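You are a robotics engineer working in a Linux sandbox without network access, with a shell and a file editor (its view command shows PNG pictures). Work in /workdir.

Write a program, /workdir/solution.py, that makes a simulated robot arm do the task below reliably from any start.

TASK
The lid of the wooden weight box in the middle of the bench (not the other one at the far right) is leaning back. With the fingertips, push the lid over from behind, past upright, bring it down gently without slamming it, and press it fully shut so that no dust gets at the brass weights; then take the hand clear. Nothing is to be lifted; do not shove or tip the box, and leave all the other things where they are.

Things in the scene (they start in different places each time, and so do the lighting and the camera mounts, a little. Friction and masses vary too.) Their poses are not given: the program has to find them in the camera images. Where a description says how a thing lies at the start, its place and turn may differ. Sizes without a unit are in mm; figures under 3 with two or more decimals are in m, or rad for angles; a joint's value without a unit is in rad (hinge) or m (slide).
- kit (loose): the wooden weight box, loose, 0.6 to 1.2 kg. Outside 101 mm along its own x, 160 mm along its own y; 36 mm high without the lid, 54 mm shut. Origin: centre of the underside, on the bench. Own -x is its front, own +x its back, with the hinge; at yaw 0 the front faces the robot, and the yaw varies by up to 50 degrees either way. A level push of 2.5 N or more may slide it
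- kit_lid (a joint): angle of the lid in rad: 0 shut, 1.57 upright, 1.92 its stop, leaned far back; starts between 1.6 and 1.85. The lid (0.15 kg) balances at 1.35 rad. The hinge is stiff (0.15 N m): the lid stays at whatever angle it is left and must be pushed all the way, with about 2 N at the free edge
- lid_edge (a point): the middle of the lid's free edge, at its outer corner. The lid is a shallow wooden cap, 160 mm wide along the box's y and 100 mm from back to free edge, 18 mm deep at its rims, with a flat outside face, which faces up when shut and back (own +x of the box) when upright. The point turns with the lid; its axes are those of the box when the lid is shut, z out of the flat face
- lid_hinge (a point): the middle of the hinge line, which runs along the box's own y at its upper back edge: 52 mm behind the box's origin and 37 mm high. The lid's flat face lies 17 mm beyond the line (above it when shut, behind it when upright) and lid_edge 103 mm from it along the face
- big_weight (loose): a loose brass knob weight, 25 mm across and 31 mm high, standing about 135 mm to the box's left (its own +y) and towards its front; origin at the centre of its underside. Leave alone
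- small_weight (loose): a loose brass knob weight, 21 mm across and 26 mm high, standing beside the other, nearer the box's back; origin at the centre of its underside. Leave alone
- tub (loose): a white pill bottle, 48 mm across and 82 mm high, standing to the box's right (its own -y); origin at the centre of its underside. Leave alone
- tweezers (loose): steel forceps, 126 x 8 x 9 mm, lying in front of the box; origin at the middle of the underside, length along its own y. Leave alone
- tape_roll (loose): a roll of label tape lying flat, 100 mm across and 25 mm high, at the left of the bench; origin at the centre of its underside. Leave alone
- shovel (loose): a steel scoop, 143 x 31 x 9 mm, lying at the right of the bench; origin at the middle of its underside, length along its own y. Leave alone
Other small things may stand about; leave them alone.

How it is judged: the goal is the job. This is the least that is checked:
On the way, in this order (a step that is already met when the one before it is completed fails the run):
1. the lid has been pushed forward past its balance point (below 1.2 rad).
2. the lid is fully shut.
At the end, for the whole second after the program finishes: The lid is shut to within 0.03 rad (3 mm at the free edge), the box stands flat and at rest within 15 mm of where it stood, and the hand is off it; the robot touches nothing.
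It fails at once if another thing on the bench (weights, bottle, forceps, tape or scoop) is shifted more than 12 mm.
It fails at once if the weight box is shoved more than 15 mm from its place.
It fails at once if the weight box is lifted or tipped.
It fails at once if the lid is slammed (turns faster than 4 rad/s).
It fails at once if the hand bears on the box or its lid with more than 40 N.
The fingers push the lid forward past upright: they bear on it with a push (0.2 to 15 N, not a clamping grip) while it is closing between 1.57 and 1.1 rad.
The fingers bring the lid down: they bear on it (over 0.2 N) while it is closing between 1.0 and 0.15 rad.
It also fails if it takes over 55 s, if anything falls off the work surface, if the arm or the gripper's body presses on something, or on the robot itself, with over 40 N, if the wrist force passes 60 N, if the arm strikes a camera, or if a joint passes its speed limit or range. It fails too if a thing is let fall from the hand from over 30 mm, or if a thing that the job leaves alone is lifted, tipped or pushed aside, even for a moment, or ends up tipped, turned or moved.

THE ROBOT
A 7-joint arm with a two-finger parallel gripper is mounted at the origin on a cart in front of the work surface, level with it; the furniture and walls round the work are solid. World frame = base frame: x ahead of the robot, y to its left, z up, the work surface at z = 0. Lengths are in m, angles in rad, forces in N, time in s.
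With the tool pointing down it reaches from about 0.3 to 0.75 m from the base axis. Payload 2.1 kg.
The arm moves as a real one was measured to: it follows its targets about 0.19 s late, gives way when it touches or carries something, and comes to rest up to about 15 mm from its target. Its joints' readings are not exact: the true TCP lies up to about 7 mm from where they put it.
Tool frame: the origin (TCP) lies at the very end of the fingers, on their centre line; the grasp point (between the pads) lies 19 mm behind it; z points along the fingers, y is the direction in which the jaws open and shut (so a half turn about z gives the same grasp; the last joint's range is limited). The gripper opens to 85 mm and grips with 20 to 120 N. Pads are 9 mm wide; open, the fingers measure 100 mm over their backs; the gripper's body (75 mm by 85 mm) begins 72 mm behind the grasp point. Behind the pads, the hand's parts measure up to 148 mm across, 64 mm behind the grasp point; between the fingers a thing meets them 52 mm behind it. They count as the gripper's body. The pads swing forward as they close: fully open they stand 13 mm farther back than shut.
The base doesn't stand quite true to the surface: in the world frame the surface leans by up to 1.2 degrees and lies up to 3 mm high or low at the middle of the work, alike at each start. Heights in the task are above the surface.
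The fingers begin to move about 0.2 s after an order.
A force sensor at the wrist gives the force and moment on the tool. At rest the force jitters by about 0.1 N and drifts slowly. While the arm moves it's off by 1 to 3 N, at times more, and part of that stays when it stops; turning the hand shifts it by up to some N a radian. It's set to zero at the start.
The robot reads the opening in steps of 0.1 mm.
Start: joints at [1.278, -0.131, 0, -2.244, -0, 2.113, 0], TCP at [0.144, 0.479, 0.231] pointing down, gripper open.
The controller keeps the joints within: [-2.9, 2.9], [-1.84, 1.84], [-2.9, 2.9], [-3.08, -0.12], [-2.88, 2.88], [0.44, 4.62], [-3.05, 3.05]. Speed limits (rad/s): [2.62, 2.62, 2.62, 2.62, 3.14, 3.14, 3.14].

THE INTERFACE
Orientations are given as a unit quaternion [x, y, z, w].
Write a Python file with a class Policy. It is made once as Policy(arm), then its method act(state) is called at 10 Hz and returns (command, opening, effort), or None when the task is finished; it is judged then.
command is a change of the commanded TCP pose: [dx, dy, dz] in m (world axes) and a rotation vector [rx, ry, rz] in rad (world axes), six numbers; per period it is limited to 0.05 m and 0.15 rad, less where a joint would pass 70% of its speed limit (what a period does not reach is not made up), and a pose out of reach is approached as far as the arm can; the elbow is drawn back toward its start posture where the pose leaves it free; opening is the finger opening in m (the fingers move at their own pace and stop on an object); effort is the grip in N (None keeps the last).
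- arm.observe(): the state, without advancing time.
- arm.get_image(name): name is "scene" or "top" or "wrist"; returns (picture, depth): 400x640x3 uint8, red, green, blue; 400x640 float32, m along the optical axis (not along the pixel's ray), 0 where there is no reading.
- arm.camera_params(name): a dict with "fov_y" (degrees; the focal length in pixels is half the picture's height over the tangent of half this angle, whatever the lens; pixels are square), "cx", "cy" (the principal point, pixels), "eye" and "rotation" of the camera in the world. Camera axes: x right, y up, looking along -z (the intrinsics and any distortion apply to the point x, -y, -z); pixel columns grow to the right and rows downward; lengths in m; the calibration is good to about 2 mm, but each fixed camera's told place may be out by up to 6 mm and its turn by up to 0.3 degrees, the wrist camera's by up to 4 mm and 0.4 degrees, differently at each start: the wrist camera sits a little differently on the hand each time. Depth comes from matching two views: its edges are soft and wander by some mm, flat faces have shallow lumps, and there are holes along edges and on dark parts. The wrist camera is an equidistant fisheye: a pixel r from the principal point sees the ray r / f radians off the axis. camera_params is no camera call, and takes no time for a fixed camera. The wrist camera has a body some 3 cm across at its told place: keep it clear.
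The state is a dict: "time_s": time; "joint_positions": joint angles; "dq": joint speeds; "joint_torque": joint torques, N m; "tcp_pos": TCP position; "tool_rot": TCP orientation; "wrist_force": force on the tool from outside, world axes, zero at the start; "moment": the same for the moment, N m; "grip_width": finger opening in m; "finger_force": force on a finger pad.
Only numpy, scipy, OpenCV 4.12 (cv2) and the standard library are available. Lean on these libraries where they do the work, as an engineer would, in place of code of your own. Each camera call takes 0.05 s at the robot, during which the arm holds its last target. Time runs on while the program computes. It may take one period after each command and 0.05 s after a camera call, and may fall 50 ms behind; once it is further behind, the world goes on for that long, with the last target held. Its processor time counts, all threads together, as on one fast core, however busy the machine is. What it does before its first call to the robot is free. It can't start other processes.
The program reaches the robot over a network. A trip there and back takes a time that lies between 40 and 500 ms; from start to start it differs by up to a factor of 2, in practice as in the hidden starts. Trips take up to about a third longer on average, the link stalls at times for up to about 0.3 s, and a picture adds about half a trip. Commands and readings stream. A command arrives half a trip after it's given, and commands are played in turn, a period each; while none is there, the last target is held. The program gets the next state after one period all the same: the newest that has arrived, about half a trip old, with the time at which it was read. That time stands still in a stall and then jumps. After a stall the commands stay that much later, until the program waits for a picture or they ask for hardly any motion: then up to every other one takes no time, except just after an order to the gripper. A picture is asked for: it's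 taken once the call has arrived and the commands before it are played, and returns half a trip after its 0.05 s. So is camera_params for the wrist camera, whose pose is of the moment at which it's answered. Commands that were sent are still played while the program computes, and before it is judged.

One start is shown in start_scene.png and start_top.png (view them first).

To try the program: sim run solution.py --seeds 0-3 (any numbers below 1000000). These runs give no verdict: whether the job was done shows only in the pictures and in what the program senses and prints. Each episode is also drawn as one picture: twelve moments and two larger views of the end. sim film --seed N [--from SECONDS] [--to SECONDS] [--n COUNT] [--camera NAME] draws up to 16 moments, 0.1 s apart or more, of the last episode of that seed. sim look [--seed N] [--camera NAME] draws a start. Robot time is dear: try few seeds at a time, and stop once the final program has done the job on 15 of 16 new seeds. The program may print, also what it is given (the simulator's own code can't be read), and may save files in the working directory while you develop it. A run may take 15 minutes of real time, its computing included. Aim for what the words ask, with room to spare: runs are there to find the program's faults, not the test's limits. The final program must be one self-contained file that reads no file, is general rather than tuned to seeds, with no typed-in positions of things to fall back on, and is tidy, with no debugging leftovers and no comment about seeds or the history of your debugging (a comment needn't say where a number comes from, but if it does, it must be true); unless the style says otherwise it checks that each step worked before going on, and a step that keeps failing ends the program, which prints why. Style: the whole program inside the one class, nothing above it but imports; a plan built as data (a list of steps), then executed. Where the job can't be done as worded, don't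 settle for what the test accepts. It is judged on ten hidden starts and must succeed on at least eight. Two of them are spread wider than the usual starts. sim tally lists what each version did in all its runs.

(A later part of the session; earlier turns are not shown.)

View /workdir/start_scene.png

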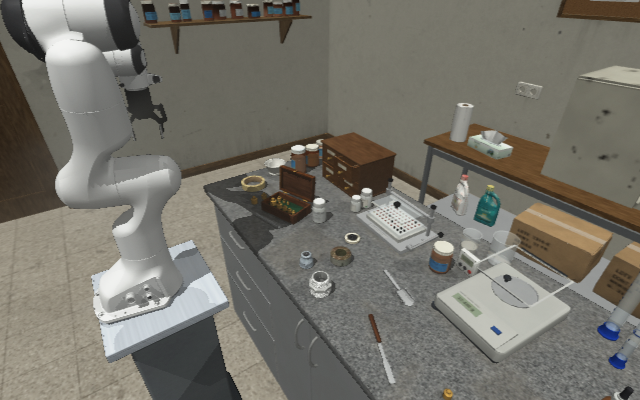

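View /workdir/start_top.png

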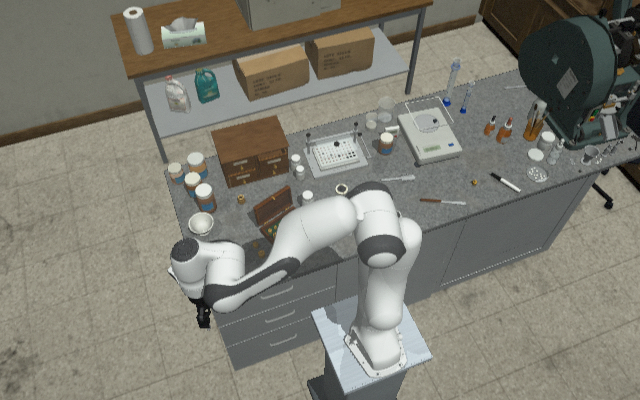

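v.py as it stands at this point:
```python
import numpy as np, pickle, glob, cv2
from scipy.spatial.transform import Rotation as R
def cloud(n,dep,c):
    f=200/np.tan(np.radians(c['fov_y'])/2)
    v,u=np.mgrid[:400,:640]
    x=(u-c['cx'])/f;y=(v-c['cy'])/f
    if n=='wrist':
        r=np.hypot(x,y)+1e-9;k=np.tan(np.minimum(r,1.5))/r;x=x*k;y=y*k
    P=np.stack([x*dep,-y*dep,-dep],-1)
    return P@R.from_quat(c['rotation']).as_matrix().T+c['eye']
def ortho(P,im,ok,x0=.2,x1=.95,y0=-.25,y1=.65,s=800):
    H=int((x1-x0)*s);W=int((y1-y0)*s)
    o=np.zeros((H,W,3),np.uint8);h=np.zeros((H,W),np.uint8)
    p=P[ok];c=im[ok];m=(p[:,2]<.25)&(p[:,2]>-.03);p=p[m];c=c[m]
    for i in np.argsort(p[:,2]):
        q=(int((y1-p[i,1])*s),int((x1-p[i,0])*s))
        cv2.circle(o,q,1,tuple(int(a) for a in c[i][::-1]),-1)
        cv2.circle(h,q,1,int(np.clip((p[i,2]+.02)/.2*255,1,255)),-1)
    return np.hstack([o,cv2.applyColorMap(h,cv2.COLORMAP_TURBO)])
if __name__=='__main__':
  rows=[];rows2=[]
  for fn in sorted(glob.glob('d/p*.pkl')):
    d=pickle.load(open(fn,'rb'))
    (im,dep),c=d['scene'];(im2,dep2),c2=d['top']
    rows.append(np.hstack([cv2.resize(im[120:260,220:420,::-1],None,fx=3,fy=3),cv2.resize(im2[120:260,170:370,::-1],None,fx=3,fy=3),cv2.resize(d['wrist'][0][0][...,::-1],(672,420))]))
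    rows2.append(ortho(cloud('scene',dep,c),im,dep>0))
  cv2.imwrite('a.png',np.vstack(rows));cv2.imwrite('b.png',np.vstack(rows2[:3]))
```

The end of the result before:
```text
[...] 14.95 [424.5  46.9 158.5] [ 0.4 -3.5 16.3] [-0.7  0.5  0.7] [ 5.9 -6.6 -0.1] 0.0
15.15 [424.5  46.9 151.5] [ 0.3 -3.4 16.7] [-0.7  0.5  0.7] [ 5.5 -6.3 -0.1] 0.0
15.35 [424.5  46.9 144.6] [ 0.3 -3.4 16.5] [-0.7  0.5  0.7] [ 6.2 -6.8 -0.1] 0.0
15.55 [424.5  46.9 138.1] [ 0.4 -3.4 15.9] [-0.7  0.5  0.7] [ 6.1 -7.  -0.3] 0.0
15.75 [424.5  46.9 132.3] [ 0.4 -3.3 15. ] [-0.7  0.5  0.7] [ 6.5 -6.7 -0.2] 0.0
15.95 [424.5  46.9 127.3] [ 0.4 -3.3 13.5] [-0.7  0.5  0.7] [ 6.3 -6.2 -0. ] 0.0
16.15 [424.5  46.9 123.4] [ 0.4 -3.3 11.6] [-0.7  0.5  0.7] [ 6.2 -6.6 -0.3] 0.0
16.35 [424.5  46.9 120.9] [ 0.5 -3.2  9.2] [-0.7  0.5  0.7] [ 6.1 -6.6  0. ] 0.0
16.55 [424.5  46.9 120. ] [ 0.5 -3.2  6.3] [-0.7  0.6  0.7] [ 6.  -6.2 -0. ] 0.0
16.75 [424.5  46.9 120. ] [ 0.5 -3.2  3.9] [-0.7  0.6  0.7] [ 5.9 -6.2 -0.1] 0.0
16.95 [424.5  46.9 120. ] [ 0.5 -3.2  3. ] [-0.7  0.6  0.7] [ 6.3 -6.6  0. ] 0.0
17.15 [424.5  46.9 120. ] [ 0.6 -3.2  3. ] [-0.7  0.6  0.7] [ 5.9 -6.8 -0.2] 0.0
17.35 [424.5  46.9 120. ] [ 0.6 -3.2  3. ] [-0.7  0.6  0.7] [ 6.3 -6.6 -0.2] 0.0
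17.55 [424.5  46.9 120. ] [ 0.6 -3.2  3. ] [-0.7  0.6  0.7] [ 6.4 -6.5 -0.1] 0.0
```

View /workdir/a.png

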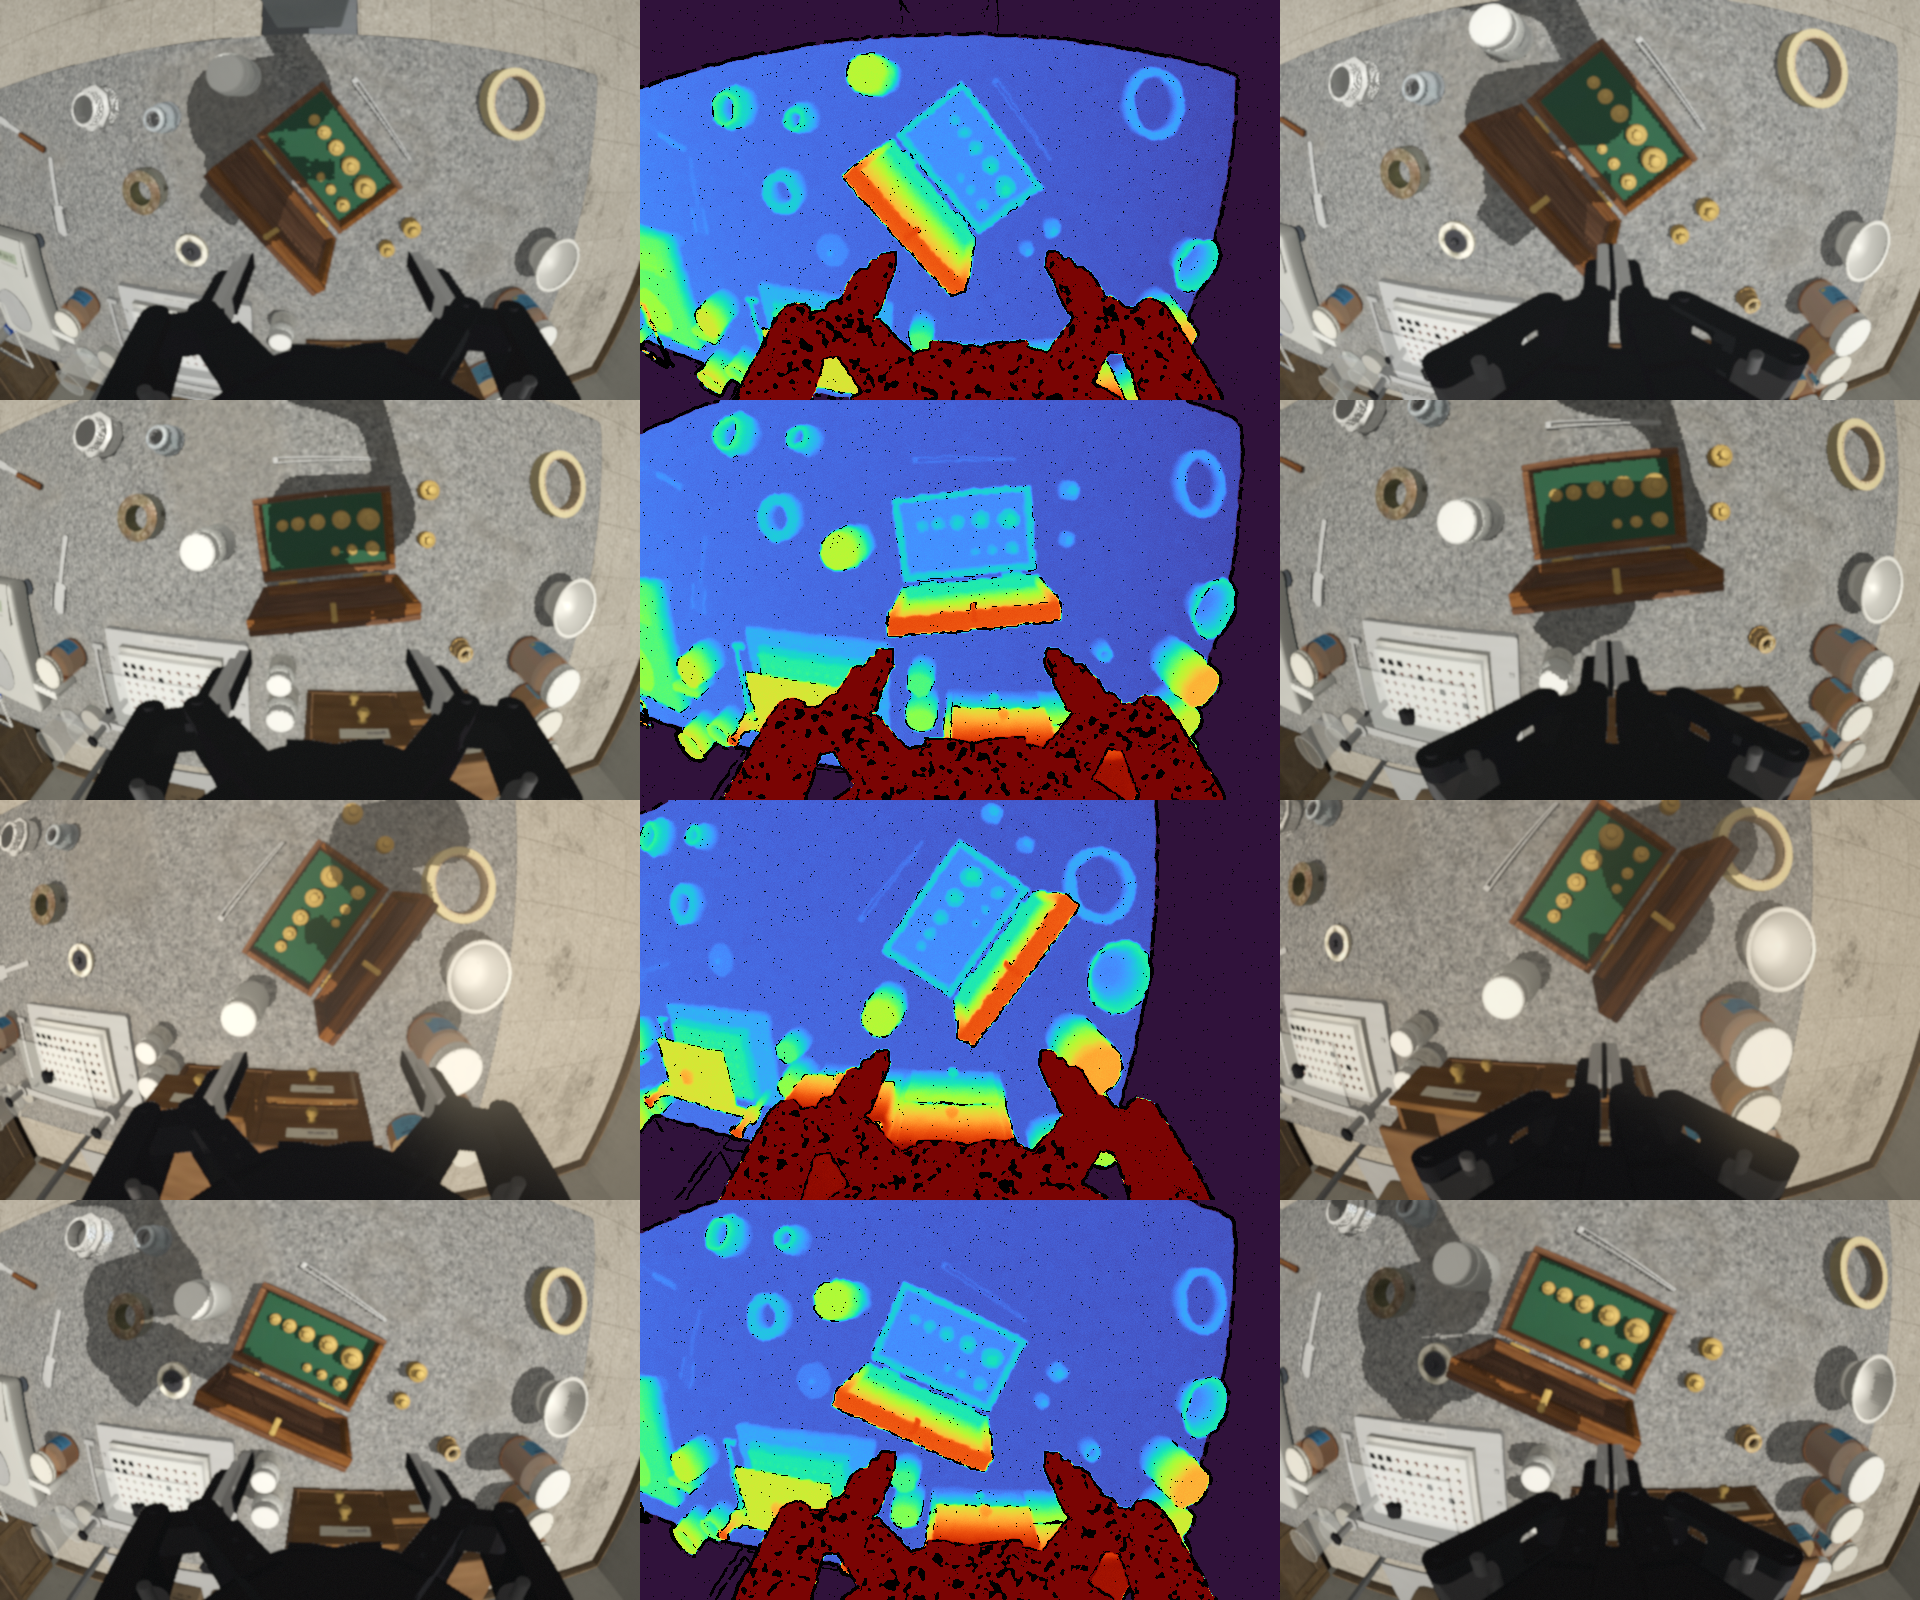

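```bash
cd /workdir; cat > v3.py <<'E'
from v import *
rows=[]
def plot(a,b,col,lim,s=3500):
    o=np.full((int((lim[3]-lim[2])*s),int((lim[1]-lim[0])*s),3),255,np.uint8)
    for g in np.arange(-.2,.2,.01):
        c=(200,200,200) if abs(g)>1e-6 else (0,0,255)
        cv2.line(o,(int((g-lim[0])*s),0),(int((g-lim[0])*s),2000),c);cv2.line(o,(0,int((lim[3]-g)*s)),(2000,int((lim[3]-g)*s)),c)
    for x,y,c in zip(a,b,col): cv2.circle(o,(int((x-lim[0])*s),int((lim[3]-y)*s)),1,tuple(int(k) for k in c[::-1]),-1)
    return o
if __name__=='__main__':
  for i,fn in enumerate(sorted(glob.glob('d/p*.pkl'))):
    d=pickle.load(open(fn,'rb'))
    (im,dep),c,st=d['w1']; P=cloud('wrist',dep,c)
    m=(dep>0)&(abs(P[...,2])<.015)&(dep<.45)
    p=P[m][::7]
    for t in (.01,.004,.002):
        k=np.linalg.lstsq(np.c_[p[:,:2],np.ones(len(p))],p[:,2],rcond=None)[0]; r=p[:,2]-p[:,:2]@k[:2]-k[2]; p=p[abs(r)<t]
    print('plane',np.degrees(k[:2]),k@[.5,.05,1],r.std())
    h=cv2.cvtColor(im,cv2.COLOR_RGB2HSV)
    g=(h[...,0]>50)&(h[...,0]<85)&(h[...,1]>90)&(dep>0)&(P[...,2]<.04)&(P[...,2]>0)&(np.hypot(P[...,0]-st['tcp_pos'][0],P[...,1]-st['tcp_pos'][1])<.14)
    n=np.r_[-k[:2],1];n/=np.linalg.norm(n)
    rc=cv2.minAreaRect(P[g][:,:2].astype(np.float32)); print(rc,np.median(h[g],0))
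    yaw=np.radians(rc[2]-(90 if rc[1][0]>rc[1][1] else 0)); yaw=(yaw+np.pi/2)%np.pi-np.pi/2
    Rm=(R.align_vectors([n],[[0,0,1]])[0]*R.from_euler('z',yaw)).as_matrix()
    Q=(P-np.r_[rc[0],k@np.r_[rc[0],1]])@Rm
    m=(dep>0)&(abs(Q[...,1])<.06)&(abs(Q[...,0])<.13)
    a=plot(Q[m][:,0],Q[m][:,2],im[m],(-.07,.12,-.01,.15))
    m=(dep>0)&(abs(Q[...,1])<.1)&(abs(Q[...,0])<.13)&(Q[...,2]>.005)&(Q[...,2]<.16)
    b=plot(Q[m][:,1],Q[m][:,2],im[m],(-.09,.09,-.01,.15))
    (im,dep),c,st=d['w2']; P=cloud('wrist',dep,c)
    T=(P-st['tcp_pos'])@R.from_quat(st['tool_rot']).as_matrix()
    m=(dep>0)&(T[...,2]<.01)
    e=plot(T[m][:,0],-T[m][:,2],im[m],(-.05,.02,-.02,.14));f=plot(T[m][:,1],-T[m][:,2],im[m],(-.06,.06,-.02,.14))
    rows.append(np.hstack([x[:559] for x in(a,b,e,f)]))
  cv2.imwrite('a.png',np.vstack(rows[:3]))
E
python3 v3.py
```

View /workdir/a.png

View /workdir/pics/film_8_0.png

```text
plane [ 0.15861399 -0.91286148] 0.002988727004106962 0.0009742070244959947
((0.4639400243759155, 0.04805641993880272), (0.14288070797920227, 0.08250317722558975), 38.62766647338867) [ 72. 118. 101.]
plane [ 0.16602018 -0.77190595] 0.0022117457356945116 0.0009694578069187684
((0.5290380716323853, 0.0323975645005703), (0.0824708566069603, 0.1436842828989029), 6.811445236206055) [ 71. 111.  54.]
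plane [ 0.33967828 -0.46212643] 0.002796621874337375 0.0009913738641071494
((0.5748714804649353, 0.2145930528640747), (0.04103104770183563, 0.11186337471008301), 52.29581069946289) [ 65.  92. 113.]
plane [ 0.08640047 -0.3866772 ] 0.0015396079739288865 0.0009926161746531366
((0.5528210997581482, 0.03455926477909088), (0.14226771891117096, 0.08195891976356506), 65.26460266113281) [ 71. 117. 107.]
```

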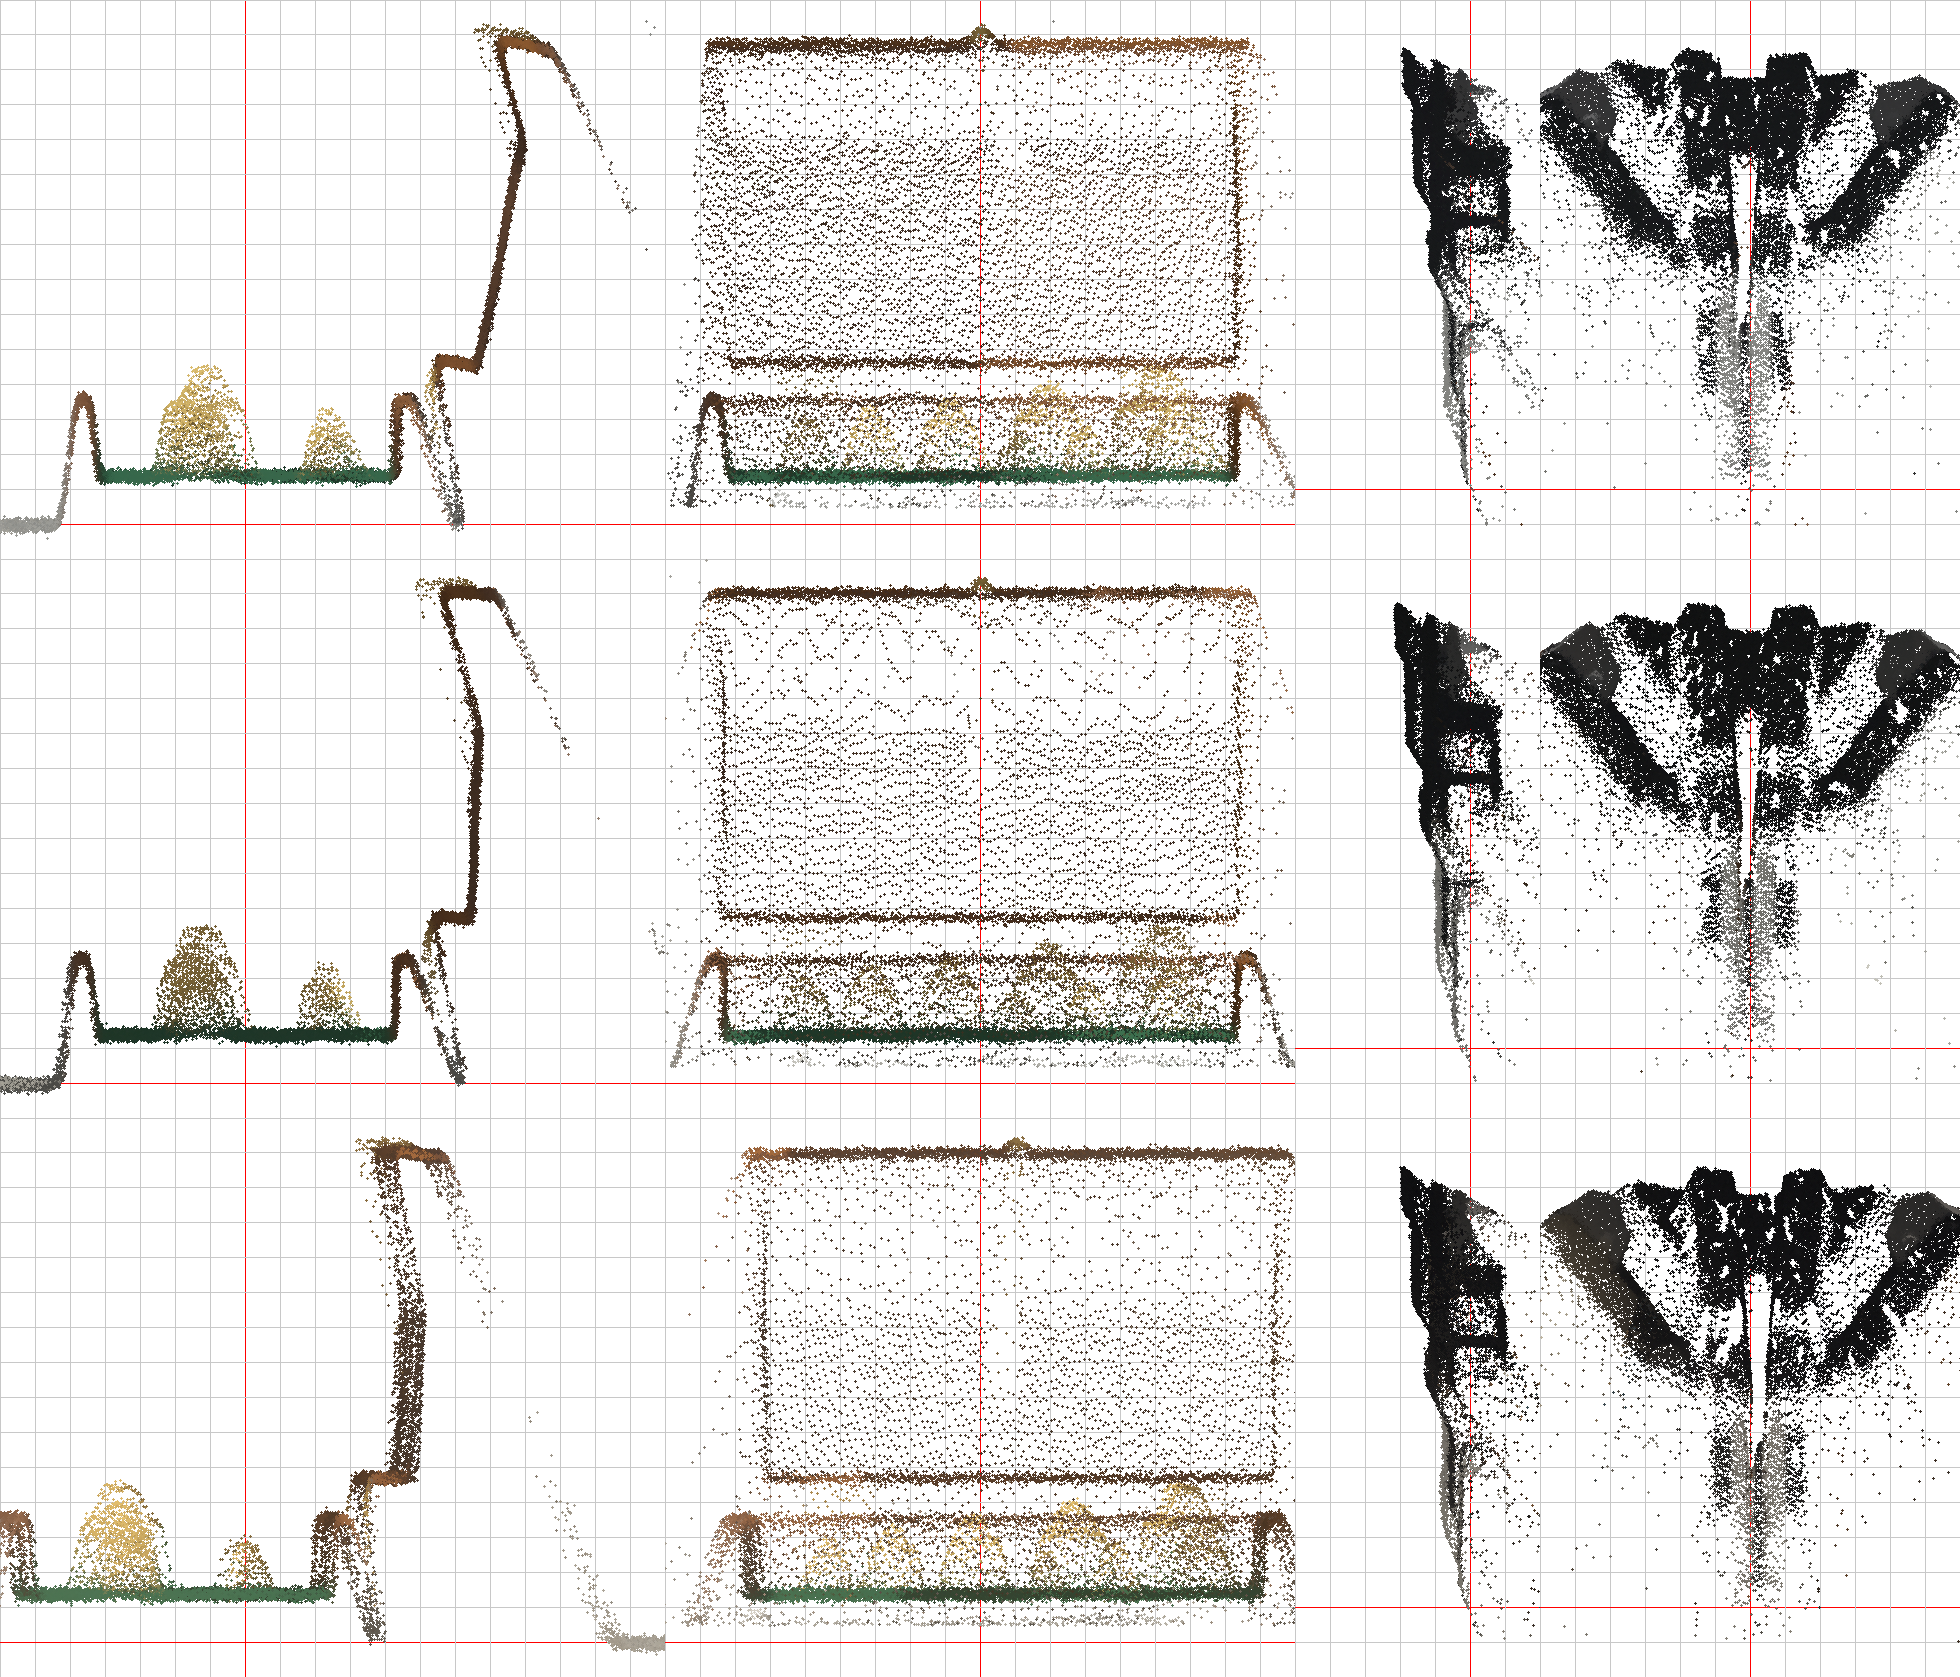

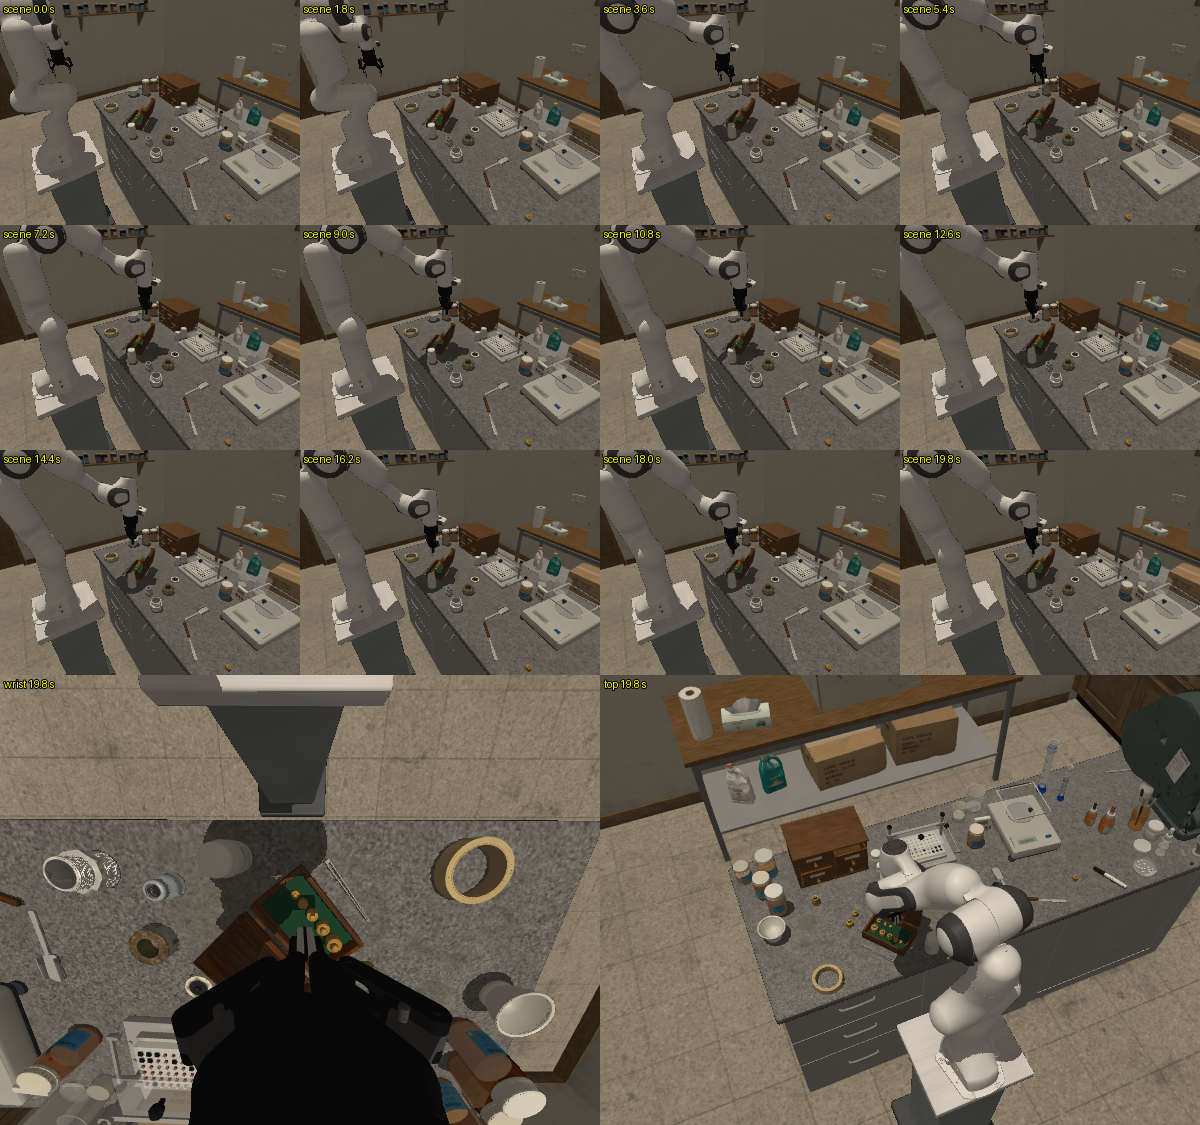

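```bash
cd /workdir; cat > solution.py <<'E'
import cv2
import numpy as np
from scipy import ndimage
from scipy.optimize import least_squares
from scipy.spatial.transform import Rotation


class Policy:
    """Shuts the lid of the weight box with the closed fingertips.

    The fixed cameras find the box roughly; a model of box and lid is then fitted to the wrist
    camera's depth. The fingers go down behind the lid, follow its arc about the hinge and press
    it home, and a last picture confirms that it is shut. Lengths are in m, angles in rad.
    """

    PERIOD = 0.1
    LAST_RETRY_TIME = 42.0
    TIME_LIMIT = 53.0
    REACH = 0.76

    # Solids as (low corner, high corner). The tray is in the box's frame; the lid is in a frame
    # at the hinge that has the box's axes when the lid is shut.
    TRAY = ((-0.0505, -0.080, 0.0), (0.0505, 0.080, 0.036))
    TRAY_HOLLOW = ((-0.0425, -0.072, 0.014), (0.0425, 0.072, 1.0))
    LID = ((-0.103, -0.080, -0.001), (-0.002, 0.080, 0.017))
    LID_HOLLOW = ((-0.095, -0.072, -1.0), (-0.010, 0.072, 0.012))
    BOX_SPACE = ((-0.058, -0.088, 0.006), (0.112, 0.088, 0.150))
    HINGE = np.array([0.052, 0.0, 0.037])
    LID_LENGTH = 0.103
    LID_FACE = 0.017
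    SHUT_ANGLE = 0.02

    # Envelope of the closed hand, pointing down, about the TCP and in the box's axes.
    HAND = (((-0.008, -0.015, 0.0), (0.008, 0.015, 1.0)),
            ((-0.018, -0.045, 0.050), (0.018, 0.045, 1.0)),
            ((-0.020, -0.074, 0.075), (0.020, 0.074, 1.0)),
            ((-0.045, -0.074, 0.090), (0.045, 0.074, 1.0)))
    FINGER_HALF_WIDTH = 0.005
    OPEN = 0.085
    GRIP = 20.0

    VIEW_HEIGHT = 0.24
    HOVER_HEIGHT = 0.175
    PUSH_RADIUS = 0.086     # from the hinge along the face: near the free edge the push is least
    LID_SPEED = 0.3
    PRESS_FROM_ANGLE = 0.12
    PRESS_SPEED = 0.010
    PRESS_FORCE = 5.0
    PRESS_DEPTH = 0.030     # how far the target may go below the shut lid's face
    BUMP_FORCE = 5.0
    JAM_FORCE = 10.0

    def __init__(self, arm):
        self.arm = arm
        self.state = None
        self.target = None          # commanded TCP position
        self.target_turn = None     # commanded TCP orientation
        self.opening = self.OPEN
        self.spot = None            # rough place of the box
        self.origin = None          # measured pose of the box
        self.axes = None
        self.lid_angle = None
        self.surroundings = None    # points on other things, in the box's frame
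        self.entry = None           # where the fingertips wait behind the lid, in the box's frame
        self.free_force = None      # wrist force with nothing touched

        # (step, what it does, step to go back to if it fails, tries)
        self.plan = [
            ("find the box", self.find_box, "find the box", 3),
            ("go over the box", self.go_over_box, "go over the box", 2),
            ("measure the box", self.measure_box, "find the box", 3),
            ("line up with the box", self.go_to_view, "line up with the box", 2),
            ("measure the lid", self.measure_lid, "line up with the box", 3),
            ("choose a way in", self.choose_entry, "line up with the box", 2),
            ("reach behind the lid", self.reach_behind_lid, "line up with the box", 3),
            ("push the lid over", self.push_lid_over, "line up with the box", 3),
            ("press the lid shut", self.press_lid, "line up with the box", 3),
            ("take the hand clear", self.go_to_view, "take the hand clear", 2),
            ("check the lid", self.check_shut, "measure the lid", 3),
        ]
        self.program = self.execute()

    def act(self, state):
        self.state = state
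        if self.target is None:
            self.target = np.array(state["tcp_pos"])
            self.target_turn = Rotation.from_quat(state["tool_rot"])
        if state["time_s"] > self.TIME_LIMIT:
            print("Stopped: out of time.")
            return None
        return next(self.program, None)

    def execute(self):
        """Runs the plan. A step yields commands and returns None, or the reason why it failed."""
        names = [step[0] for step in self.plan]
        failures = dict.fromkeys(names, 0)
        index = 0
        while index < len(self.plan):
            name, step, back_to, tries = self.plan[index]
            fault = yield from step()
            if fault is None:
                index += 1
                continue
            failures[name] += 1
            print(f"Could not {name}: {fault}.")
            if failures[name] >= tries or self.state["time_s"] > self.LAST_RETRY_TIME:
                yield from self.rise()
                print(f"Stopped: no tries or no time left to {name}.")
                return
            index = names.index(back_to)
        print(f"Done: the lid is shut ({self.lid_angle:.3f} rad) and the hand is clear.")

    # ---- steps

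    def find_box(self):
        """Finds the place within reach where green felt and brown wood lie together."""
        views = [self.take_cloud(name) for name in ("scene", "top")]
        points, colours = (np.concatenate(part) for part in zip(*views))
        yield self.hold()
        near = (np.hypot(*points[:, :2].T) < self.REACH) & (points[:, 0] > 0)
        felt = points[near & self.is_felt(colours) & (abs(points[:, 2] - 0.015) < 0.035), :2]
        wood = points[near & self.is_wood(colours) & (abs(points[:, 2] - 0.06) < 0.08), :2]
        edges = np.arange(-self.REACH, self.REACH, 0.01)
        felt_map, wood_map = (
            ndimage.gaussian_filter(np.histogram2d(*part.T, bins=(edges, edges))[0], 4)
            for part in (felt, wood))
        peak = np.unravel_index(np.argmax(felt_map * np.sqrt(wood_map)), felt_map.shape)
        felt = felt[np.linalg.norm(felt - edges[list(peak)], axis=1) < 0.10]
        if len(felt) < 10:
            return "no green-lined wooden box is in sight"
        self.spot = np.median(felt, axis=0)

    def go_over_box(self):
        goal = np.r_[self.spot + (0.02, 0.0), self.VIEW_HEIGHT]
        yield from self.move(goal, self.pointing_down(0.0), speed=0.22)
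        return (yield from self.settle(goal, 0.025))

    def measure_box(self):
        points, colours = self.take_cloud("wrist")
        yield self.hold()
        near = np.linalg.norm(points[:, :2] - self.spot, axis=1) < 0.15
        felt = points[near & self.is_felt(colours) & (abs(points[:, 2] - 0.015) < 0.03)]
        if len(felt) < 300:
            return "its lining is not in the wrist picture"
        return self.fit_box(points, felt[:, :2].mean(axis=0), np.radians(np.arange(-80, 81, 8)))

    def go_to_view(self):
        """Goes to where the camera sees box, lid and what is behind them between the fingers."""
        yield from self.rise()
        self.opening = self.OPEN
        goal = self.to_world((0.03, 0.0, self.VIEW_HEIGHT))
        yield from self.move(goal, self.pointing_down(self.box_yaw()), speed=0.12, at_least=0.8)
        return (yield from self.settle(goal, 0.025))

    def measure_lid(self):
        points, _ = self.take_cloud("wrist")
        yield self.hold()
        return self.fit_box(points, self.origin[:2], [self.box_yaw()])

    def choose_entry(self):
        """Picks a free place behind the lid, as near to its middle as the surroundings allow."""
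        yield self.hold()
        outward = self.lid_turn(min(self.lid_angle, np.pi / 2)).apply((0, 0, 1))
        options = []
        for side in (0.0, -0.015, 0.015, -0.03, 0.03):
            for gap in (0.016, 0.011):
                entry = self.touch_point(self.lid_angle, side) + gap * outward
                room = min(self.solid_distance(self.surroundings - entry, part).min(initial=1.0)
                           for part in self.HAND)
                spare_reach = self.REACH + 0.015 - np.hypot(*self.to_world(entry)[:2])
                options.append((min(room, spare_reach, 0.010), entry))
        room, self.entry = max(options, key=lambda option: option[0])
        if room <= 0:
            return "there is no room within reach for the fingers behind the lid"

    def reach_behind_lid(self):
        self.opening = 0.0
        hover = self.to_world((*self.entry[:2], self.HOVER_HEIGHT))
        yield from self.move(hover, speed=0.10, at_least=1.0)
        fault = yield from self.settle(hover, 0.004)
        if fault:
            return fault
        if self.state["grip_width"] > 0.005:
            return "the fingers did not close"
        self.free_force = yield from self.mean_force()
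        goal = self.to_world(self.entry)
        offset = self.target - hover
        if not (yield from self.move(goal + offset, speed=0.04, force_limit=self.BUMP_FORCE)):
            return "the fingers met something on the way down"
        return (yield from self.settle(goal, 0.004))

    def push_lid_over(self):
        """Follows the lid's arc, trimming out the arm's error across the path as it goes."""
        side = self.entry[1]
        first = max(self.lid_angle, self.PRESS_FROM_ANGLE)
        count = int((first - self.PRESS_FROM_ANGLE) / (self.LID_SPEED * self.PERIOD)) + 2
        lead_in = np.linspace(self.entry, self.touch_point(first, side), 8, endpoint=False)
        arc = [self.touch_point(a, side) for a in np.linspace(first, self.PRESS_FROM_ANGLE, count)]
        path = np.vstack([lead_in, arc])
        tangents = np.gradient(path, axis=0)
        tangents /= np.linalg.norm(tangents, axis=1, keepdims=True) + 1e-9
        trim = self.to_box(self.target) - self.entry
        for point in path:
            tip = self.to_box(self.state["tcp_pos"])
            nearest = np.argmin(np.linalg.norm(path - tip, axis=1))
            error = path[nearest] - tip
            error -= tangents[nearest] * (error @ tangents[nearest])
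            if np.linalg.norm(error) > 0.015:
                return "the fingertips strayed from the lid's arc"
            if np.linalg.norm(self.contact_force()) > self.JAM_FORCE:
                return "the lid resists too much"
            trim = np.clip(trim + 0.07 * error, -0.015, 0.015)
            yield self.command(self.to_world(point + trim))

    def press_lid(self):
        """Goes straight down until the lid bears firmly on the box."""
        up = self.axes.apply((0, 0, 1))
        shut_height = self.HINGE[2] + self.LID_FACE
        firm = 0
        while firm < 3:
            if self.contact_force() @ up > self.PRESS_FORCE:
                firm += 1
                yield self.hold()
            elif self.to_box(self.target)[2] > shut_height - self.PRESS_DEPTH:
                firm = 0
                yield self.command(self.target - up * self.PRESS_SPEED * self.PERIOD)
            else:
                return "no firm stop was felt"
        excess = self.to_box(self.state["tcp_pos"])[2] - shut_height
        if abs(excess) > 0.012:
            return f"the fingertips stopped {excess * 1000:+.0f} mm from the shut lid's height"

    def check_shut(self):
        fault = yield from self.measure_lid()
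        if fault is None and self.lid_angle > self.SHUT_ANGLE:
            return f"it is still open by {self.lid_angle:.3f} rad"
        return fault

    # ---- motion

    def command(self, position, turn=None):
        turn = self.target_turn if turn is None else turn
        change = np.r_[position - self.target, (turn * self.target_turn.inv()).as_rotvec()]
        self.target, self.target_turn = np.array(position), turn
        return change, self.opening, self.GRIP

    def hold(self):
        return self.command(self.target)

    def move(self, goal, turn=None, speed=0.1, at_least=0.4, force_limit=np.inf):
        """Moves smoothly along a line; returns False if it broke off at the force limit."""
        start, start_turn = self.target, self.target_turn
        rotation = np.zeros(3) if turn is None else (turn * start_turn.inv()).as_rotvec()
        duration = max(np.linalg.norm(goal - start) / speed, np.linalg.norm(rotation) / 0.6, at_least)
        for phase in np.linspace(0, 1, int(np.ceil(duration / self.PERIOD)) + 1)[1:]:
            if force_limit < np.inf and np.linalg.norm(self.contact_force()) > force_limit:
                return False
            share = phase ** 2 * (3 - 2 * phase)
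            yield self.command(start + share * (goal - start),
                               Rotation.from_rotvec(share * rotation) * start_turn)
        return True

    def settle(self, goal, tolerance):
        """Waits for the arm to rest at the goal, nudging the target while it rests short of it."""
        resting = 0
        for _ in range(40):
            error = goal - self.state["tcp_pos"]
            speed = np.abs(self.state["dq"]).max()
            arrived = np.linalg.norm(error) < tolerance
            resting = resting + 1 if arrived and speed < 0.012 else 0
            if resting >= 2:
                return None
            nudge = np.clip(0.1 * error, -0.001, 0.001) * (speed < 0.03 and not arrived)
            yield self.command(self.target + nudge)
        return f"the hand did not come to rest there ({np.linalg.norm(error) * 1000:.0f} mm off)"

    def rise(self):
        """Lifts the hand above the lid's sweep, if it is lower than that."""
        if self.target[2] < self.HOVER_HEIGHT - 0.02:
            yield from self.move(np.r_[self.target[:2], self.HOVER_HEIGHT], speed=0.09)

    def mean_force(self):
        readings = []
        for _ in range(3):
            readings.append(self.state["wrist_force"])
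            yield self.hold()
        return np.mean(readings, axis=0)

    def contact_force(self):
        return self.state["wrist_force"] - self.free_force

    # ---- geometry

    @staticmethod
    def pointing_down(yaw):
        return Rotation.from_euler("xz", (np.pi, yaw))

    @staticmethod
    def lid_turn(angle):
        return Rotation.from_rotvec((0.0, angle, 0.0))

    def box_yaw(self):
        return self.axes.as_euler("ZYX")[0]

    def to_world(self, point):
        return self.origin + self.axes.apply(point)

    def to_box(self, point):
        return self.axes.apply(point - self.origin, inverse=True)

    def touch_point(self, angle, side):
        """The TCP, in the box's frame, at which the upright fingers touch the lid from behind."""
        point, edge = self.HINGE + self.lid_turn(angle).apply(
            [(-self.PUSH_RADIUS, side, self.LID_FACE), (-self.LID_LENGTH, side, self.LID_FACE)])
        point[0] = max(point[0], edge[0]) + self.FINGER_HALF_WIDTH * np.sin(angle)
        return point

    @staticmethod
    def solid_distance(points, solid):
        """Signed distance of the points from a cuboid, negative inside."""
        beyond = np.maximum(np.subtract(solid[0], points), np.subtract(points, solid[1]))
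        return np.linalg.norm(np.maximum(beyond, 0), axis=1) + np.minimum(beyond.max(axis=1), 0)

    def model_distances(self, points, angle):
        """Signed distances from the tray and from the lid, of points in the box's frame."""
        on_lid = (points - self.HINGE) @ self.lid_turn(angle).as_matrix()
        return [np.maximum(self.solid_distance(part, outside), -self.solid_distance(part, hollow))
                for part, outside, hollow in ((points, self.TRAY, self.TRAY_HOLLOW),
                                              (on_lid, self.LID, self.LID_HOLLOW))]

    # ---- vision

    def take_cloud(self, name):
        """World points and their HSV colours from one camera."""
        picture, depth = self.arm.get_image(name)
        camera = self.arm.camera_params(name)
        valid = depth > 0
        if name == "wrist":
            depth = cv2.medianBlur(depth, 3)
            jump = cv2.morphologyEx(depth, cv2.MORPH_GRADIENT, np.ones((3, 3), np.uint8))
            valid &= (depth > 0) & (jump < 0.008)
        rows, columns = np.nonzero(valid)
        focal = depth.shape[0] / 2 / np.tan(np.radians(camera["fov_y"]) / 2)
        x, y = (columns - camera["cx"]) / focal, (rows - camera["cy"]) / focal
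        if name == "wrist":
            off_axis = np.hypot(x, y) + 1e-9
            x, y = np.array([x, y]) * np.tan(off_axis) / off_axis
        rays = np.column_stack([x, -y, -np.ones_like(x)])
        points = Rotation.from_quat(camera["rotation"]).apply(rays * depth[valid, None])
        return points + camera["eye"], cv2.cvtColor(picture, cv2.COLOR_RGB2HSV)[valid]

    @staticmethod
    def is_felt(colours):
        hue, saturation, value = colours.T
        return (hue > 45) & (hue < 88) & (saturation > 60) & (value > 20)

    @staticmethod
    def is_wood(colours):
        hue, saturation, value = colours.T
        return ((hue < 18) | (hue > 172)) & (saturation > 80) & (value > 15)

    @staticmethod
    def thin(points, count):
        return points[::max(1, len(points) // count)]

    def fit_bench(self, points, centre):
        """A point of the bench under the centre, and the bench's tilt; None if it is not seen."""
        offsets = points - np.r_[centre, 0.0]
        bench = self.thin(offsets[(np.hypot(*offsets[:, :2].T) < 0.25) & (abs(offsets[:, 2]) < 0.03)], 3000)
        if len(bench) < 500:
            return None
        plane = least_squares(lambda p: bench[:, :2] @ p[:2] + p[2] - bench[:, 2],
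                              (0.0, 0.0, np.median(bench[:, 2])), loss="cauchy", f_scale=0.001).x
        tilt = Rotation.align_vectors([(-plane[0], -plane[1], 1.0)], [(0.0, 0.0, 1.0)])[0]
        return np.r_[centre, plane[2]], tilt

    def fit_box(self, points, centre, yaws):
        """Fits place, yaw and lid angle to the points; returns the reason if they do not fit."""
        bench = self.fit_bench(points, centre)
        if bench is None:
            return "the bench is not in the wrist picture"
        base, tilt = bench
        points = tilt.apply(points - base, inverse=True)
        points = points[(points[:, 2] > 0.006) & (points[:, 2] < self.VIEW_HEIGHT - 0.04)
                        & (np.hypot(*points[:, :2].T) < 0.25)]

        def placed(pose, cloud):
            return (cloud - (pose[0], pose[1], pose[4])) @ Rotation.from_euler("z", pose[2]).as_matrix()

        def misfit(pose, cloud):
            surface = np.minimum(*self.model_distances(placed(pose, cloud), pose[3]))
            return np.r_[surface, pose[4]]

        sample = self.thin(points[np.hypot(*points[:, :2].T) < 0.13], 500)
        guesses = [(0.0, 0.0, yaw, angle, 0.0) for yaw in yaws for angle in np.arange(0, 1.95, 0.12)]
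        pose = min(guesses, key=lambda guess: np.minimum(abs(misfit(guess, sample)), 0.012).sum())
        for scale, count in ((0.004, 800), (0.001, 2500)):
            own = self.thin(points[self.solid_distance(placed(pose, points), self.BOX_SPACE) < 0], count)
            if len(own) < 500:
                return "too little of the box is seen"
            pose = least_squares(misfit, pose, args=(own,), loss="cauchy", f_scale=scale,
                                 x_scale=(1, 1, 10, 10, 1), ftol=1e-4, max_nfev=25).x

        on_tray, on_lid = (abs(d) < 0.003 for d in self.model_distances(placed(pose, own), pose[3]))
        if np.mean(on_tray | on_lid) < 0.6 or np.mean(on_lid) < 0.1:
            return "what is seen does not match the box and its lid"
        self.origin = base + tilt.apply((pose[0], pose[1], pose[4]))
        self.axes = tilt * Rotation.from_euler("z", pose[2])
        self.lid_angle = pose[3]
        points = placed(pose, points)
        others = (np.minimum(*self.model_distances(points, pose[3])) > 0.012) & (points[:, 2] > 0.06)
        self.surroundings = points[others]
        return None
E
cat > t.py <<'E'
import pickle,glob,time,numpy as np
from solution import Policy
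from v3 import *
class Arm:
    def __init__(s,d): s.d=d; s.w='w1'
    def get_image(s,n): return s.d[s.w if n=='wrist' else n][0]
    def camera_params(s,n): return s.d[s.w if n=='wrist' else n][1]
def run(g):
    t=time.process_time()
    try:
        while 1: next(g)
    except StopIteration as e: return e.value, round(time.process_time()-t,2)
np.set_printoptions(precision=4,suppress=True)
for fn in sorted(glob.glob('d/p*.pkl')):
    d=pickle.load(open(fn,'rb')); a=Arm(d); p=Policy(a); p.target=np.zeros(3); p.target_turn=R.identity()
    print(run(p.find_box()),p.spot)
    print(run(p.measure_box()),p.origin,np.degrees(p.box_yaw()),p.lid_angle)
    print(run(p.choose_entry()),p.entry,min(p.solid_distance(p.surroundings-p.entry,h).min() for h in p.HAND))
    a.w='w2';print(run(p.measure_lid()),p.origin,np.degrees(p.box_yaw()),p.lid_angle)
E
OMP_NUM_THREADS=1 python3 t.py
```

```text
(None, 0.05) [0.4537 0.0544]
(None, 0.17) [0.4604 0.0433 0.0031] -51.238062988143156 1.7506380314440317
(None, 0.0) [0.1081 0.     0.1186] 0.1336764043976444
(None, 0.17) [0.4646 0.0481 0.0028] -50.88634350646934 1.7593167249030235
(None, 0.04) [0.5431 0.0318]
(None, 0.18) [0.5301 0.0325 0.0027] 6.793524414668078 1.5886112578896463
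(None, 0.01) [0.0918 0.     0.1227] 0.08649125350711011
(None, 0.07) [0.5299 0.0325 0.0025] 7.104944997603752 1.5772313469199606
(None, 0.04) [0.5604 0.2176]
(None, 0.15) [0.5584 0.203  0.0019] 55.75789148885969 1.607225818293083
(None, 0.02) [0.0937 0.     0.1223] 0.0902632459743224
(None, 0.08) [0.5566 0.2022 0.0015] 56.055880812207235 1.6090800434722414
(None, 0.03) [0.5586 0.0481]
(None, 0.22) [0.5534 0.0357 0.0017] -25.023664634054786 1.6204116660979873
(None, 0.01) [0.0951 0.     0.1221] 0.05612009195470927
(None, 0.07) [0.5527 0.0341 0.0014] -24.663043957093468 1.6126781719468946
```

```bash
cd /workdir; python3 - <<'E'
s=open('solution.py').read()
s=s.replace("""        for scale, count in ((0.004, 800), (0.001, 2500)):
            own = self.thin(points[self.solid_distance(placed(pose, points), self.BOX_SPACE) < 0], count)
""","""        for margin, scale, count in ((0.015, 0.005, 1000), (0.005, 0.002, 1500), (0.0, 0.001, 2500)):
            inside = self.solid_distance(placed(pose, points), self.BOX_SPACE) < margin
            own = self.thin(points[inside], count)
""").replace("ftol=1e-4","ftol=1e-5").replace("np.arange(-80, 81, 8)","np.arange(-88, 89, 8)")
open('solution.py','w').write(s)
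E
OMP_NUM_THREADS=1 python3 t.py
cat > dbg_tail.py <<'E'


import pickle, time
_Base = Policy
class Policy(_Base):
    def __init__(s, arm):
        s.log=[]; s.pics=[]; s.fits=[]; s.cur=''
        outer=s
        class A:
            def get_image(a,n):
                r=arm.get_image(n); outer.pics.append([n,r,None]); return r
            def camera_params(a,n):
                r=arm.camera_params(n); outer.pics[-1][2]=r; return r
        super().__init__(A())
        def wrap(n,f):
            def g():
                s.cur=n; s.marks.append('%s@%.1f'%(n.split()[0],s.state['time_s']))
                return (yield from f())
            return g
        s.marks=[]
        s.plan=[(n,wrap(n,f),b,t) for n,f,b,t in s.plan]
    def fit_box(s,*a):
        r=super().fit_box(*a)
        if r is None:
            s.fits.append((s.origin,s.axes.as_quat(),s.lid_angle))
            print('fit',np.round(s.origin*1e3,1),'yaw %.1f lid %.3f'%(np.degrees(s.box_yaw()),s.lid_angle))
        return r
    def act(s,st):
        r=super().act(st)
        e=dict(st,step=s.cur,cmd=s.target.copy())
        if s.origin is not None: e.update(tip=s.to_box(st['tcp_pos']),cb=s.to_box(s.target))
        if s.free_force is not None: e['F']=s.axes.apply(s.contact_force(),inverse=True)
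        s.log.append(e)
        if r is None:
            print(' '.join(s.marks))
            if s.entry is not None:
                print('entry',np.round(s.entry*1e3),'room %.0f'%(1e3*min(s.solid_distance(s.room0-s.entry,h).min(initial=1) for h in s.HAND)),'r %.3f'%np.hypot(*s.to_world(s.entry)[:2]))
            for k in ('push','press'):
                L=[l for l in s.log if l['step'].startswith(k)]
                if L: print(k,'maxF',np.round(np.abs([l['F'] for l in L]).max(0),1),'last tip',np.round(L[-1]['tip']*1e3,1),'cmd',np.round(L[-1]['cb']*1e3,1))
            pickle.dump(dict(log=s.log,pics=s.pics,fits=s.fits),open('/workdir/d/r%d.pkl'%int(time.time()*1000),'wb'))
        return r
    def choose_entry(s):
        s.room0=s.surroundings
        return (yield from super().choose_entry())
E
cat solution.py dbg_tail.py > dbg.py; sim run dbg.py --seeds 1-2
```

```text
(None, 0.04) [0.4537 0.0544]
(None, 0.19) [0.4603 0.0433 0.0031] -51.23831252206821 1.7506586529280659
(None, 0.0) [0.1081 0.     0.1186] 0.13364991247512473
(None, 0.13) [0.4646 0.0481 0.0028] -50.88587200479645 1.7593021293120352
(None, 0.03) [0.5431 0.0318]
(None, 0.18) [0.5301 0.0325 0.0027] 6.801640081323501 1.5882472464305628
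(None, 0.01) [0.0918 0.     0.1227] 0.0865203416427641
(None, 0.11) [0.5299 0.033  0.0025] 7.214163543908806 1.577047022296186
(None, 0.03) [0.5604 0.2176]
(None, 0.18) [0.5583 0.2031 0.0019] 55.788452616554395 1.6069868361242219
(None, 0.03) [0.0937 0.     0.1223] 0.09029050767222348
(None, 0.11) [0.5566 0.2021 0.0015] 56.08227830293689 1.6091853967579766
(None, 0.03) [0.5586 0.0481]
(None, 0.22) [0.5535 0.0358 0.0017] -25.017997425832707 1.6207755590039512
(None, 0.01) [0.0951 0.     0.122 ] 0.05605594813117296
(None, 0.11) [0.5527 0.0341 0.0014] -24.67289961234879 1.6127707537953113
seed 1: ran (35.39 s, 0.08 s of it while the program computed)
  peaks (forces smoothed over 0.04 s; joint_speed as a share of its limit): {'wrist_N': 7.46, 'joint_speed': 0.26}
  printed:
    Could not go over the box: the hand did not come to rest there (4 mm off).
    fit [559.2 202.1   2.2] yaw 55.9 lid 1.605
    fit [559.2 205.6   2.5] yaw 55.8 lid 1.625
    fit [557.7 207.6   2.2] yaw 55.7 lid 0.001
    Done: the lid is shut (0.001 rad) and the hand is clear.
    find@0.0 go@0.9 go@7.3 measure@9.8 line@10.6 measure@13.3 choose@14.2 reach@14.3 push@20.3 press@26.3 take@29.8 check@33.0
    entry [ 95.   0. 122.] room 90 r 0.675
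    push maxF [2.2 1.1 1.5] last tip [-16.4   0.8  83.5] cmd [-31.5   3.2  71.5]
    press maxF [2.1 0.8 6. ] last tip [-32.7   2.5  52.3] cmd [-31.5   3.2  39.5]
seed 2: ran (32.71 s, 0.24 s of it while the program computed)
  peaks (forces smoothed over 0.04 s; joint_speed as a share of its limit): {'wrist_N': 6.31, 'joint_speed': 0.22}
  printed:
    Could not go over the box: the hand did not come to rest there (4 mm off).
    fit [553.7  35.3   1.6] yaw -24.8 lid 1.612
    fit [551.1  31.7   1.3] yaw -22.1 lid 1.610
    fit [544.9  30.7   1.2] yaw -26.3 lid -0.000
    Done: the lid is shut (-0.000 rad) and the hand is clear.
    find@0.0 go@0.7 go@7.5 measure@10.5 line@11.1 measure@12.9 choose@13.5 reach@13.6 push@18.6 press@24.5 take@27.5 check@30.6
    entry [ 94.   0. 122.] room 57 r 0.629
    push maxF [2.4 1.6 2.8] last tip [-17.5   0.2  82.2] cmd [-29.8  -3.8  70.1]
    press maxF [2.5 1.3 5.4] last tip [-31.   -2.7  53.3] cmd [-29.8  -3.8  43.1]
seed 1 drawn, picture: /workdir/pics/film_10_1.png
seed 2 drawn, picture: /workdir/pics/film_10_2.png
2 run
```

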